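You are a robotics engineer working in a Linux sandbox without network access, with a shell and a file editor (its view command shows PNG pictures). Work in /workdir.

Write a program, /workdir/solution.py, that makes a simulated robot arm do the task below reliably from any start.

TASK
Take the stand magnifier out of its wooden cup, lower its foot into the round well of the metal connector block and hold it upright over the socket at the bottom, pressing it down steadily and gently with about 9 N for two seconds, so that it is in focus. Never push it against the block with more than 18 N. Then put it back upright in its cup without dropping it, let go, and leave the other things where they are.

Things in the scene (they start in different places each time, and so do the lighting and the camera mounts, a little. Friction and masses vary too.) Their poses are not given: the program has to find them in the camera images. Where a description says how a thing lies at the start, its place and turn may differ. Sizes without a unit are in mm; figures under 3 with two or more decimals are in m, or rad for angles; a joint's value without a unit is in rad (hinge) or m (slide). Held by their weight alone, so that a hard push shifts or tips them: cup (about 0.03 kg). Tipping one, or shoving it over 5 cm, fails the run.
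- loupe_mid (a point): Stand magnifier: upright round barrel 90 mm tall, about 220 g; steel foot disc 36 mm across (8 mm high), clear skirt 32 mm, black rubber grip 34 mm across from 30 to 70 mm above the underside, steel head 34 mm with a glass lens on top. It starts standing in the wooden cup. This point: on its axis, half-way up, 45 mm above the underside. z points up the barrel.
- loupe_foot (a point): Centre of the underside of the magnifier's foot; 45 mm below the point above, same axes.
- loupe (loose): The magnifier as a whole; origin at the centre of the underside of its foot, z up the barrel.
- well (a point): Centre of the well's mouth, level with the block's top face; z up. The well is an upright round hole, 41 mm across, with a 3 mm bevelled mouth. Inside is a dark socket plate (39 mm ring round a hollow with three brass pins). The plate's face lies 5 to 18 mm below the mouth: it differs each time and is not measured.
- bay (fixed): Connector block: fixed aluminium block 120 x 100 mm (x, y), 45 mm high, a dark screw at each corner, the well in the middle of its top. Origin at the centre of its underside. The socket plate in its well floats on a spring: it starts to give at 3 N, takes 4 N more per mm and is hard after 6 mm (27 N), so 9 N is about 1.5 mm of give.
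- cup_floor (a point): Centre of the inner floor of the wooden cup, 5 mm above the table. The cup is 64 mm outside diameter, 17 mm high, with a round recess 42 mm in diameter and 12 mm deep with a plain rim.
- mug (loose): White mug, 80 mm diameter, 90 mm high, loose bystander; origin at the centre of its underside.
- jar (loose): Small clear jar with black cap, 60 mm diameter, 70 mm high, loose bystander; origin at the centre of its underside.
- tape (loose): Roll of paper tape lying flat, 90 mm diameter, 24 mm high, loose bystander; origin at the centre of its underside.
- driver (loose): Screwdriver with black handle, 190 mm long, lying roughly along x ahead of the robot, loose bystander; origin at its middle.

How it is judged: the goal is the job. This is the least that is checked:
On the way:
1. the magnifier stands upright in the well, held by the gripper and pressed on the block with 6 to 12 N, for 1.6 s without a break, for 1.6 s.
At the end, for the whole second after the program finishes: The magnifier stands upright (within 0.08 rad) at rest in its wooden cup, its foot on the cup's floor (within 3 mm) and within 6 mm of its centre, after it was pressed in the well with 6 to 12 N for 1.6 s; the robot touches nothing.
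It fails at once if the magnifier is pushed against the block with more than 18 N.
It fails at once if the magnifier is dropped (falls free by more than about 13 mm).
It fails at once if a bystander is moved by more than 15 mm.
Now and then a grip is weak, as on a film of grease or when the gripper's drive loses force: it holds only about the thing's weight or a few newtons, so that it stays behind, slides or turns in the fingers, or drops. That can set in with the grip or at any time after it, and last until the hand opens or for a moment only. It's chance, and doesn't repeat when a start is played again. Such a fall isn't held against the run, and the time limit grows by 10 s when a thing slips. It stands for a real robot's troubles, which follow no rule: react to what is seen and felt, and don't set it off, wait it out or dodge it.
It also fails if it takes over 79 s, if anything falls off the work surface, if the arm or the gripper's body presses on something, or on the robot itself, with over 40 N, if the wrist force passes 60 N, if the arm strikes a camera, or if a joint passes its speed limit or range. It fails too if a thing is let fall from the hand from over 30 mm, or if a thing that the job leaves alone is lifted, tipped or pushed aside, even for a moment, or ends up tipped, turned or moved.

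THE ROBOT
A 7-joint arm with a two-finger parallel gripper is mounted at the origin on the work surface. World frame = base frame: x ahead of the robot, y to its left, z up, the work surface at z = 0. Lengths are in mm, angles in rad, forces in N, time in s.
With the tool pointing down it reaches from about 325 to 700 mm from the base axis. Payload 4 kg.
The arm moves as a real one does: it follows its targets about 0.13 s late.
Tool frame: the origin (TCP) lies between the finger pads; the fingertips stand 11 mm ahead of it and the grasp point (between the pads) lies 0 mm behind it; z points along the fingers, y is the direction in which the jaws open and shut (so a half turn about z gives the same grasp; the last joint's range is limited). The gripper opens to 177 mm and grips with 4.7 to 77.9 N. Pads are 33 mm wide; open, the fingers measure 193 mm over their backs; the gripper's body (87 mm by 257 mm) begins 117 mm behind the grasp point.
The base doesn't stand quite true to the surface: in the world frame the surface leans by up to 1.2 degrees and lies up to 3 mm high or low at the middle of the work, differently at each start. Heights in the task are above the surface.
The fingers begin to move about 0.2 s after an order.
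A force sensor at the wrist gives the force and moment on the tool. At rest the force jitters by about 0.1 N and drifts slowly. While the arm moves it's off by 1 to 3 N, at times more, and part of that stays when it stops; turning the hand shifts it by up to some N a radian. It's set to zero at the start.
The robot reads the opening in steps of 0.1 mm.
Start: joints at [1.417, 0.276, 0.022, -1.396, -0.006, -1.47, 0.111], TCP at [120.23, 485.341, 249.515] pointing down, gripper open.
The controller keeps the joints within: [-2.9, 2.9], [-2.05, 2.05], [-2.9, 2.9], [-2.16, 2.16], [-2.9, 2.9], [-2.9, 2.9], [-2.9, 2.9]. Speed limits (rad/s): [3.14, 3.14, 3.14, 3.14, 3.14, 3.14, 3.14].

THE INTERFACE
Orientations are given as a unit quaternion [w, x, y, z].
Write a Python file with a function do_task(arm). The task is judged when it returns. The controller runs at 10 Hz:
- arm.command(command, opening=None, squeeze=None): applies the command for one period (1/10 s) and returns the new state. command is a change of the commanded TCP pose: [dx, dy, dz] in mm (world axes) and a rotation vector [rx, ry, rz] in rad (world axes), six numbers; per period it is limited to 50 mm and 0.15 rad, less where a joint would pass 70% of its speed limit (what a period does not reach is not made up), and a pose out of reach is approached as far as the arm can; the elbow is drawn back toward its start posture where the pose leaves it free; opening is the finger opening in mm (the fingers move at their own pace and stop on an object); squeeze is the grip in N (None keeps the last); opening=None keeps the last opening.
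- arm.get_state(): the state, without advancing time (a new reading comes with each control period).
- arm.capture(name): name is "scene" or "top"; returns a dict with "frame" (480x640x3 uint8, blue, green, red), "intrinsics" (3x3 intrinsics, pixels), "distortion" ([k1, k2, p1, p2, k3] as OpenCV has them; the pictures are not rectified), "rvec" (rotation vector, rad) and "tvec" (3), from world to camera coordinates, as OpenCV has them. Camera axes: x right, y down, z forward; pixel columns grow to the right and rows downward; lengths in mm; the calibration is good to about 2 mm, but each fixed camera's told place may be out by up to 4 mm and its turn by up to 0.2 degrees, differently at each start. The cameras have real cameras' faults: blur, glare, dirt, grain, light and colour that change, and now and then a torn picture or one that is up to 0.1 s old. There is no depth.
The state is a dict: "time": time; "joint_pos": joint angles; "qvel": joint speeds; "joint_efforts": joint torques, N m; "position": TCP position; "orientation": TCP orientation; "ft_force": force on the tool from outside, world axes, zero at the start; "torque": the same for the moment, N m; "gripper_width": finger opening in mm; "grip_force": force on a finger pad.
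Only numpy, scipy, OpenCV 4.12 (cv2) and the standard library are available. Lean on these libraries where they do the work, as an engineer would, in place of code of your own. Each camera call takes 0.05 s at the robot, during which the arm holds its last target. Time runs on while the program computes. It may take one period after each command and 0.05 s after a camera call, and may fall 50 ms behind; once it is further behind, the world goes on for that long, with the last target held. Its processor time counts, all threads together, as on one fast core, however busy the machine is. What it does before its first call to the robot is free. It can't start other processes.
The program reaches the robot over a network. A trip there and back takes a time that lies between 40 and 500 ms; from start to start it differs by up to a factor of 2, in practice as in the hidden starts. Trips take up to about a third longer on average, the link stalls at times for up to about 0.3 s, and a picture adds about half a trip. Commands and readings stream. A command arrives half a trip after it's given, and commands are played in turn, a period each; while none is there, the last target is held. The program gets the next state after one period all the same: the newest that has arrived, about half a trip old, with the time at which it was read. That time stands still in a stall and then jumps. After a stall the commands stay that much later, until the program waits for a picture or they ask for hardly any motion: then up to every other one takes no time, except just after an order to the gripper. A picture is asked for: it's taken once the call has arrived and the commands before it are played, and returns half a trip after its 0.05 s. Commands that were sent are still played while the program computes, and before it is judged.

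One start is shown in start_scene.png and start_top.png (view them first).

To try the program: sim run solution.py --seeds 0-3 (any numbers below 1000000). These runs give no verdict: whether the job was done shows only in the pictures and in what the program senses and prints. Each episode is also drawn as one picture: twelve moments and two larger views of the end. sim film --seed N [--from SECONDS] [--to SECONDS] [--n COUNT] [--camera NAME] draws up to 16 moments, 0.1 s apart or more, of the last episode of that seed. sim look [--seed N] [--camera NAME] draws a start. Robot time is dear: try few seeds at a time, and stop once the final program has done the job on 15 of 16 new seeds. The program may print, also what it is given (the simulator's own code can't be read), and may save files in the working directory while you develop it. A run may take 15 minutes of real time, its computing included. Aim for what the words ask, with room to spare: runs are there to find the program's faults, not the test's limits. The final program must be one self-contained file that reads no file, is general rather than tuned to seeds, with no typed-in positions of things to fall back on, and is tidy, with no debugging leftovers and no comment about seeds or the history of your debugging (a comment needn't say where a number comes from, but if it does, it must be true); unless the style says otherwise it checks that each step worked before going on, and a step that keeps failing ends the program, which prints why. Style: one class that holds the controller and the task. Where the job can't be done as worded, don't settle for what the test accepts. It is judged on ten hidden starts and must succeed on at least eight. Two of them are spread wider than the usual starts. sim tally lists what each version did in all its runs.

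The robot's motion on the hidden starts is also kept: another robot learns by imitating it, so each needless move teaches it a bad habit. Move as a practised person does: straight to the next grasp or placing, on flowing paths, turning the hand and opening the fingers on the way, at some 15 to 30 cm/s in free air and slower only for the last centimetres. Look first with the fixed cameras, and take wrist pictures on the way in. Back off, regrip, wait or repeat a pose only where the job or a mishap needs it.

View /workdir/start_scene.png

View /workdir/start_top.png

```bash
cd /workdir; ls -la; sim --help; sim run --help; sim look --help; sim film --help; nproc; python3 -V
```

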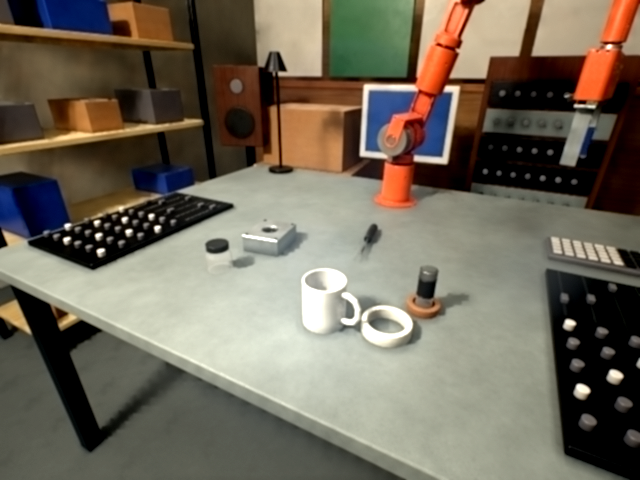

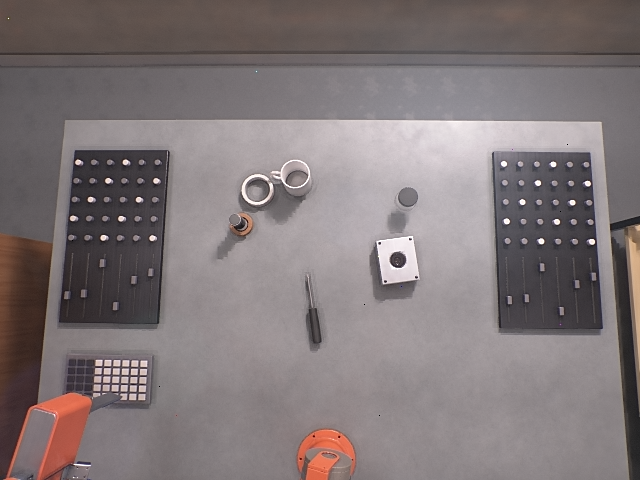

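```text
total 684
drwxr-xr-x  3 agent agent   4096 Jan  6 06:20 .
drwxr-xr-x 23 root  root    4096 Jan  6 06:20 ..
drwxr-xr-x  2 agent agent   4096 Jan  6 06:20 pics
-rw-r--r--  1 agent agent 335868 Jan  1  1970 start_scene.png
-rw-r--r--  1 agent agent 352160 Jan  1  1970 start_top.png
usage: sim [-h] {run,look,film,tally} ...

positional arguments:
  {run,look,film,tally}

options:
  -h, --help            show this help message and exit
usage: sim run [-h] [--seeds SEEDS] [--film] program

positional arguments:
  program

options:
  -h, --help     show this help message and exit
  --seeds SEEDS
  --film
usage: sim look [-h] [--seed SEED] [--camera CAMERA]

options:
  -h, --help       show this help message and exit
  --seed SEED
  --camera CAMERA
usage: sim film [-h] [--seed SEED] [--from START] [--to STOP] [--n N]
                [--camera CAMERA]

options:
  -h, --help       show this help message and exit
  --seed SEED
  --from START
  --to STOP
  --n N
  --camera CAMERA
4
Python 3.13.15
```

```bash
cd /workdir; mkdir -p data; cat > grab.py <<'E'
import numpy as np, pickle, time, os
def do_task(arm):
    s=arm.get_state(); print(s)
    out=[]
    for i in range(3):
        for n in ("top","scene"):
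            c=arm.capture(n); c['name']=n; out.append(c); print(n,arm.get_state()['time'])
    print({k:v for k,v in out[0].items() if k!='frame'}); print({k:v for k,v in out[1].items() if k!='frame'})
    pickle.dump(out,open('data/g_%d.pkl'%(time.time_ns()),'wb'))
E
sim run grab.py --seeds 0-3; ls data pics; sim look --seed 5; sim look --seed 5 --camera top; sim tally
```

```text
seed 0: ran (2.33 s)
  peaks (forces smoothed over 0.04 s; joint_speed as a share of its limit): {'wrist_N': 0.02, 'joint_speed': 0.0}
  printed:
    {'time': 0.0, 'joint_pos': array([ 1.41854407,  0.27984841,  0.02607627, -1.39633753, -0.00398569,
           -1.46780808,  0.11170759]), 'qvel': array([-0.00221456, -0.00089124, -0.00185906,  0.00030622,  0.0008469 ,
            0.00379784,  0.00036551]), 'joint_efforts': array([  0.05135452, -21.82552503,  -0.97484464,  15.35314398,
            -1.03047503,  -0.05494888,   0.04643162]), 'position': array([117.17116739, 486.94842935, 247.17289397]), 'orientation': array([-3.43292166e-04,  7.86198479e-01,  6.17970871e-01, -1.95865832e-03]), 'ft_force': array([0., 0., 0.]), 'torque': array([-0.00303771, -0.0019649 , -0.00456919]), 'grip_force': 0.0, 'gripper_width': 177.406}
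    top 0.1333
    scene 0.2667
    top 0.4667
    scene 0.6417
    top 0.8083
    scene 0.9917
    {'intrinsics': array([[431.4       ,   0.        , 329.14666667],
           [  0.        , 430.93333333, 240.1       ],
           [  0.        ,   0.        ,   1.        ]]), 'distortion': array([-5.457e-02,  6.415e-02,  2.800e-04, -1.000e-05, -2.073e-02]), 'rvec': array([ 2.13471013, -2.14876761,  0.14715364]), 'tvec': array([ -25.88166259,  600.30314828, 1116.90160612]), 'name': 'top'}
    {'intrinsics': array([[349.69333333,   0.        , 320.84666667],
           [  0.        , 349.48      , 244.40666667],
           [  0.        ,   0.        ,   1.        ]]), 'distortion': array([0., 0., 0., 0., 0.]), 'rvec': array([ 1.14716785,  2.00290749, -1.20194613]), 'tvec': array([ 303.44567791, -178.6053711 , 1275.1136653 ]), 'name': 'scene'}
seed 1: ran (2.26 s)
  peaks (forces smoothed over 0.04 s; joint_speed as a share of its limit): {'wrist_N': 0.27, 'joint_speed': 0.0}
  printed:
    {'time': 0.0, 'joint_pos': array([ 1.41891909,  0.27983094,  0.02612699, -1.39633664, -0.00611378,
           -1.4678594 ,  0.11081537]), 'qvel': array([-6.01455642e-03,  3.18578303e-05, -2.57040240e-04,  2.84187889e-03,
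           -1.79413623e-03,  1.06680615e-03,  2.31272063e-03]), 'joint_efforts': array([ -0.50492675, -21.375111  ,  -1.17249036,  15.45263763,
            -1.58606081,   0.09980117,   0.04464238]), 'position': array([117.75807128, 486.89304875, 247.29015304]), 'orientation': array([ 4.16837702e-04,  7.85724144e-01,  6.18575684e-01, -1.23234148e-03]), 'ft_force': array([0., 0., 0.]), 'torque': array([ 0.00450893, -0.01031621,  0.00305216]), 'grip_force': 0.0, 'gripper_width': 177.406}
    top 0.1167
    scene 0.2917
    top 0.45
    scene 0.6
    top 0.775
    scene 0.925
    {'intrinsics': array([[431.4       ,   0.        , 329.14666667],
           [  0.        , 430.93333333, 240.1       ],
           [  0.        ,   0.        ,   1.        ]]), 'distortion': array([-5.457e-02,  6.415e-02,  2.800e-04, -1.000e-05, -2.073e-02]), 'rvec': array([ 2.1281499 , -2.17143064,  0.14925146]), 'tvec': array([  -4.7718155 ,  599.63540254, 1142.89664449]), 'name': 'top'}
    {'intrinsics': array([[349.69333333,   0.        , 320.84666667],
           [  0.        , 349.48      , 244.40666667],
           [  0.        ,   0.        ,   1.        ]]), 'distortion': array([0., 0., 0., 0., 0.]), 'rvec': array([ 1.15981131,  1.92805416, -1.22583408]), 'tvec': array([ 273.21251717, -168.65389563, 1269.83297034]), 'name': 'scene'}
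seed 2: ran (2.56 s)
  peaks (forces smoothed over 0.04 s; joint_speed as a share of its limit): {'wrist_N': 0.02, 'joint_speed': 0.0}
  printed:
    {'time': 0.0, 'joint_pos': array([ 1.41712134,  0.27985932,  0.02601611, -1.39633809, -0.00400511,
           -1.46775249,  0.11222021]), 'qvel': array([ 0.00134219,  0.00074545,  0.00128055, -0.00068861,  0.00081191,
            0.00026994,  0.00022268]), 'joint_efforts': array([ 1.85407791e-01, -2.19106356e+01, -9.24982445e-01,  1.53370902e+01,
           -1.00547347e+00, -7.32570701e-02,  3.75743451e-03]), 'position': array([117.9011208 , 486.79061547, 247.16997477]), 'orientation': array([-3.46865041e-04,  7.86813408e-01,  6.17187827e-01, -1.93041759e-03]), 'ft_force': array([0., 0., 0.]), 'torque': array([ 0.00113556,  0.00592428, -0.00322658]), 'grip_force': 0.0, 'gripper_width': 177.406}
    top 0.2333
    scene 0.4417
    top 0.625
    scene 0.825
    top 1.0
    scene 1.2167
    {'intrinsics': array([[431.4       ,   0.        , 329.14666667],
           [  0.        , 430.93333333, 240.1       ],
           [  0.        ,   0.        ,   1.        ]]), 'distortion': array([-5.457e-02,  6.415e-02,  2.800e-04, -1.000e-05, -2.073e-02]), 'rvec': array([ 2.16455756, -2.13065487,  0.1781139 ]), 'tvec': array([ -38.04341395,  601.00191065, 1135.43443294]), 'name': 'top'}
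    {'intrinsics': array([[349.69333333,   0.        , 320.84666667],
           [  0.        , 349.48      , 244.40666667],
           [  0.        ,   0.        ,   1.        ]]), 'distortion': array([0., 0., 0., 0., 0.]), 'rvec': array([ 1.16152248,  1.99721415, -1.23954314]), 'tvec': array([ 328.14695597, -188.82934783, 1281.99341024]), 'name': 'scene'}
seed 3: ran (2.13 s)
  peaks (forces smoothed over 0.04 s; joint_speed as a share of its limit): {'wrist_N': 0.39, 'joint_speed': 0.0}
  printed:
    {'time': 0.0, 'joint_pos': array([ 1.41499715,  0.27982545,  0.02595609, -1.39632607, -0.00623887,
           -1.46782644,  0.11313696]), 'qvel': array([ 0.00512042,  0.00136748,  0.00316674, -0.00055972,  0.00159706,
           -0.00162643, -0.0006696 ]), 'joint_efforts': array([ 8.26541805e-01, -2.16771039e+01, -6.65475114e-01,  1.53433579e+01,
           -1.36224024e+00, -1.05631260e-02,  5.69933086e-02]), 'position': array([119.79323645, 486.40848082, 247.30841902]), 'orientation': array([ 4.60226723e-04,  7.87698053e-01,  6.16060248e-01, -1.15545454e-03]), 'ft_force': array([0., 0., 0.]), 'torque': array([-0.00300089, -0.00417177, -0.00637937]), 'grip_force': 0.0, 'gripper_width': 177.406}
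    top 0.1083
    scene 0.2417
    top 0.3833
    scene 0.5083
    top 0.6583
    scene 0.8
    {'intrinsics': array([[431.4       ,   0.        , 329.14666667],
           [  0.        , 430.93333333, 240.1       ],
           [  0.        ,   0.        ,   1.        ]]), 'distortion': array([-5.457e-02,  6.415e-02,  2.800e-04, -1.000e-05, -2.073e-02]), 'rvec': array([ 2.16562005, -2.11753792,  0.13364136]), 'tvec': array([ -15.18657286,  579.3794859 , 1141.4173315 ]), 'name': 'top'}
    {'intrinsics': array([[349.69333333,   0.        , 320.84666667],
           [  0.        , 349.48      , 244.40666667],
           [  0.        ,   0.        ,   1.        ]]), 'distortion': array([0., 0., 0., 0., 0.]), 'rvec': array([ 1.18185413,  1.99870917, -1.21580691]), 'tvec': array([ 315.32661092, -200.32518861, 1274.56814881]), 'name': 'scene'}
4 run
data:
g_1799216463343439644.pkl
g_1799216463977408059.pkl
g_1799216464038621132.pkl
g_1799216464207160874.pkl

pics:
picture: /workdir/pics/look_1.png
picture: /workdir/pics/look_2.png
version 1, grab.py: 4 runs, on seeds 0-3; peak wrist force 0 N, highest fall 0 mm, largest shift of a thing to be left alone 0 mm
The program as it stands hasn't run.
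```

```bash
cd /workdir; cat > v.py <<'E'
import pickle,glob,cv2,numpy as np
fs=sorted(glob.glob('data/g_*.pkl'))
T=[];S=[]
for f in fs:
    d=pickle.load(open(f,'rb'))
    for c in d[:2]:
        R=cv2.Rodrigues(c['rvec'])[0]; print(c['name'],-R.T@c['tvec'],R[2])
    T.append(cv2.resize(d[0]['frame'][120:380,170:490],None,fx=3,fy=3,interpolation=cv2.INTER_CUBIC))
    S.append(cv2.resize(d[1]['frame'][160:400,170:490],None,fx=3,fy=3,interpolation=cv2.INTER_CUBIC))
for n,L in(('t',T),('s',S)):
    cv2.imwrite(n+'.png',np.vstack([np.hstack(L[:2]),np.hstack(L[2:4])]))
E
python3 v.py; ls -R pics
```

View /workdir/t.png

View /workdir/s.png

```text
top [ 414.89922707  -22.13633793 1210.8316808 ] [ 0.13932223  0.01688703 -0.9901031 ]
scene [1217.53138186  324.65886818  419.87971159] [-0.76989508 -0.43633296 -0.46569851]
top [ 431.49540436  -39.22544153 1191.96309037] [ 0.14529003  0.00810285 -0.98935593]
scene [1207.36411682  333.67089636  425.24068456] [-0.77350195 -0.43416276 -0.46173307]
top [ 421.45394187  -15.08024272 1214.08859258] [ 0.15238512 -0.01140005 -0.98825544]
scene [1225.71625848  337.2427996   413.19607818] [-0.76949719 -0.4527036  -0.45048144]
top [ 436.15439944  -14.80785892 1214.63912063] [ 0.1378423  -0.00171725 -0.9904527 ]
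scene [1215.37176142  316.79782844  371.58526082] [-0.80972711 -0.41345147 -0.41641313]
pics:
look_1.png
look_2.png
```

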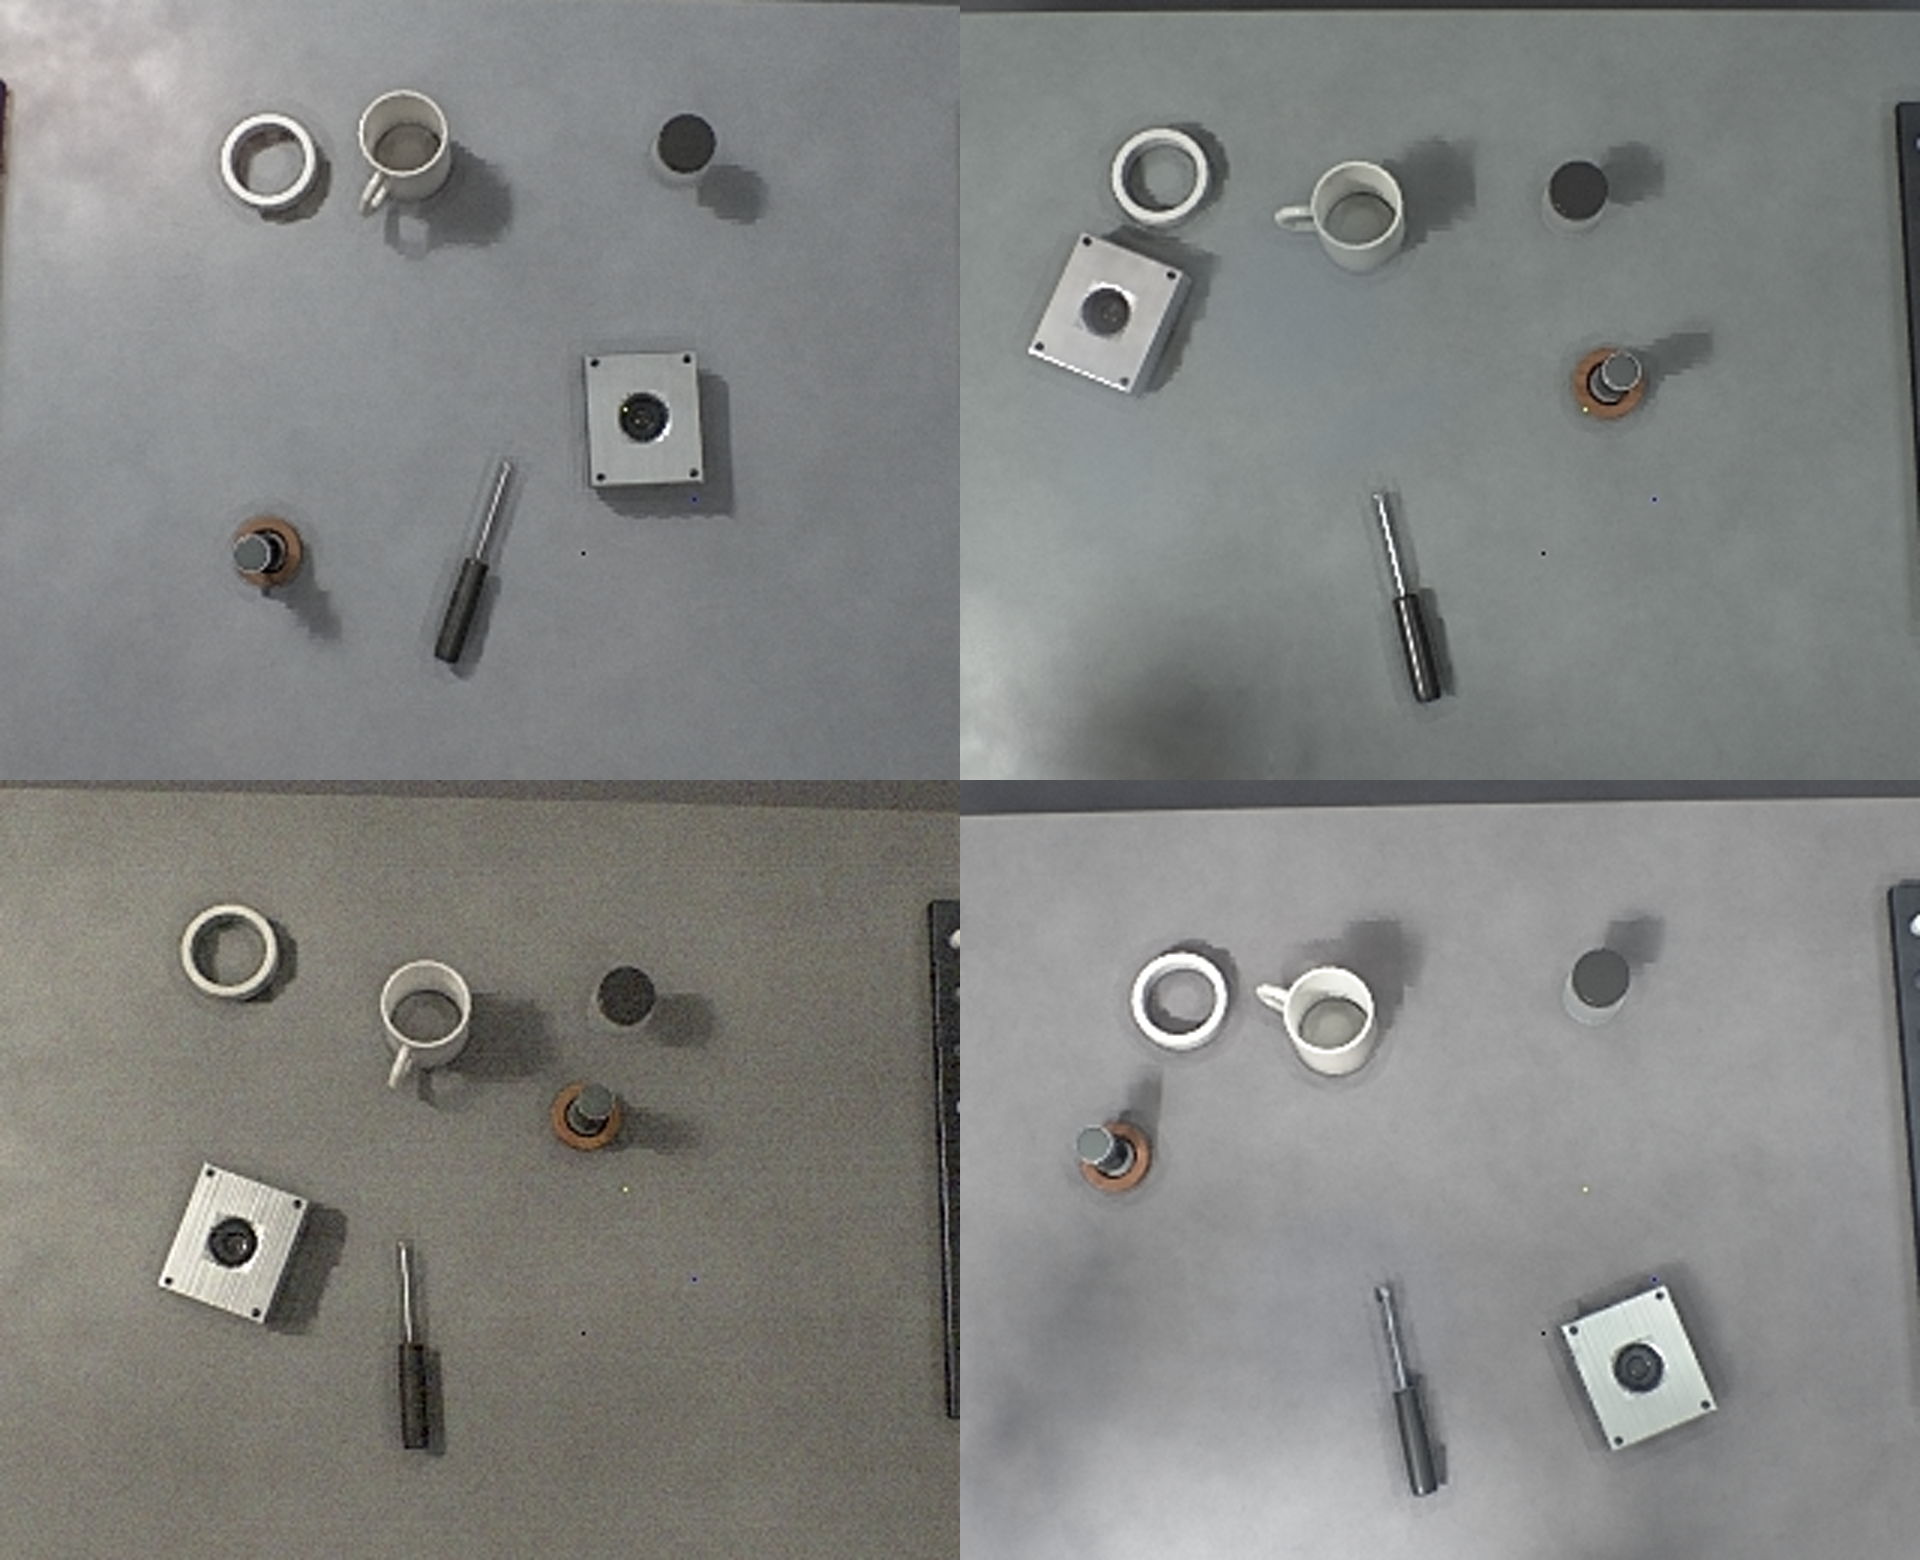

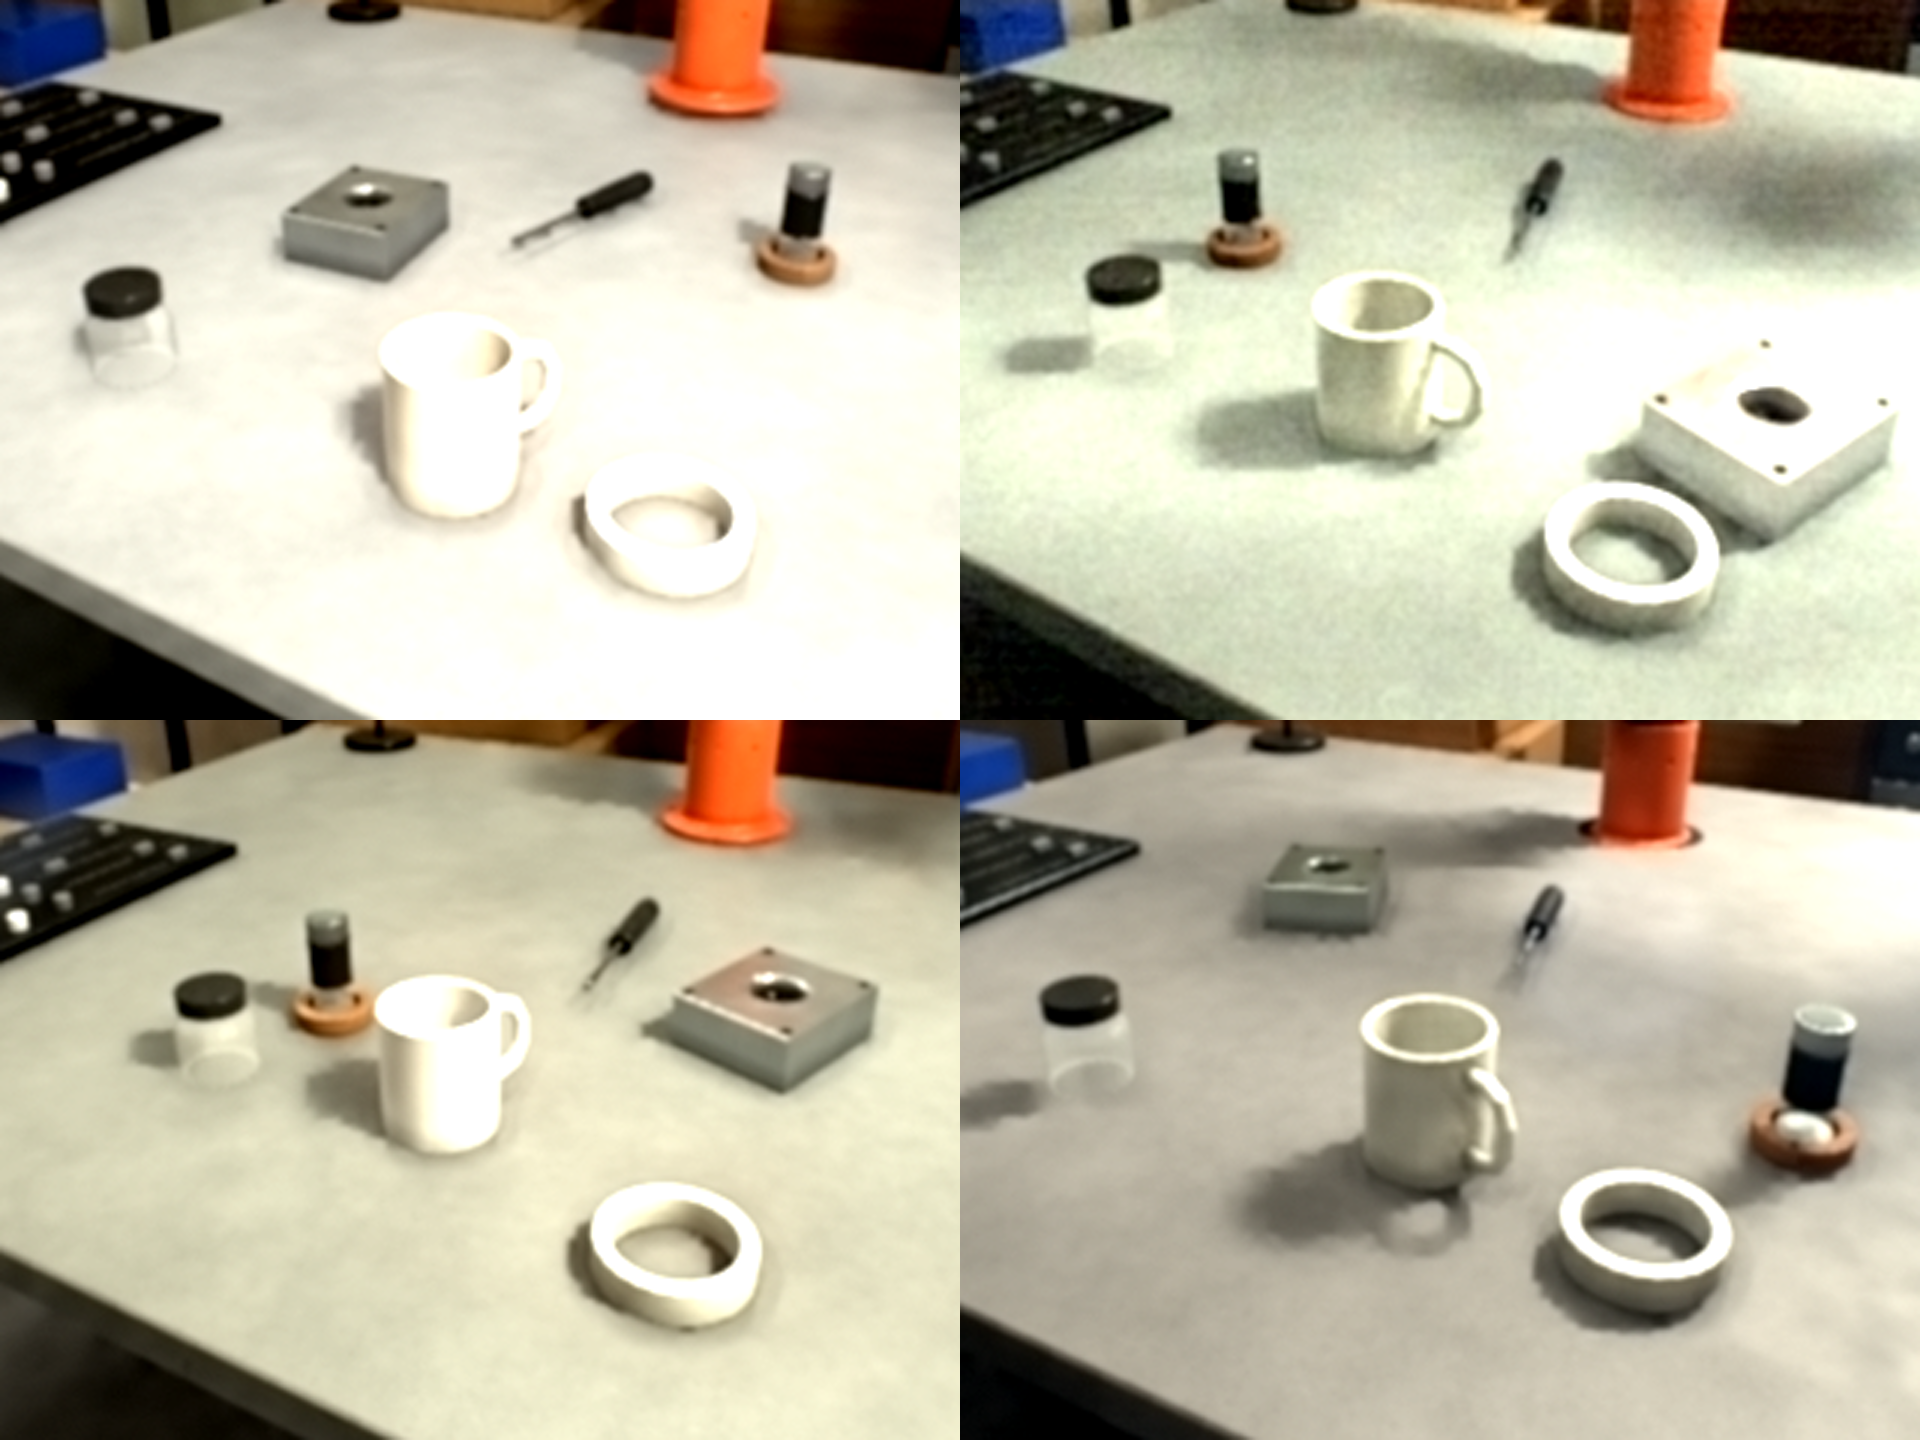

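```bash
cd /workdir; mkdir -p looks; for s in $(seq 10 49); do for c in top scene; do p=$(sim look --seed $s --camera $c | awk '{print $2}'); mv $p looks/${c}_$s.png; done; done; python3 -c "
import cv2,numpy as np
print(cv2.imread('pics/look_1.png').shape,cv2.imread('looks/top_10.png').shape)
for n,sl in (('top',np.s_[110:390,160:480]),('scene',np.s_[150:430,160:480])):
  L=[cv2.imread(f'looks/{n}_{s}.png')[sl] for s in range(10,40)]
  cv2.imwrite(n[0]+'.png',np.vstack([np.hstack(L[i:i+6]) for i in range(0,30,6)]))
"
```

View /workdir/t.png

View /workdir/s.png

```text
(480, 640, 3) (480, 640, 3)
```

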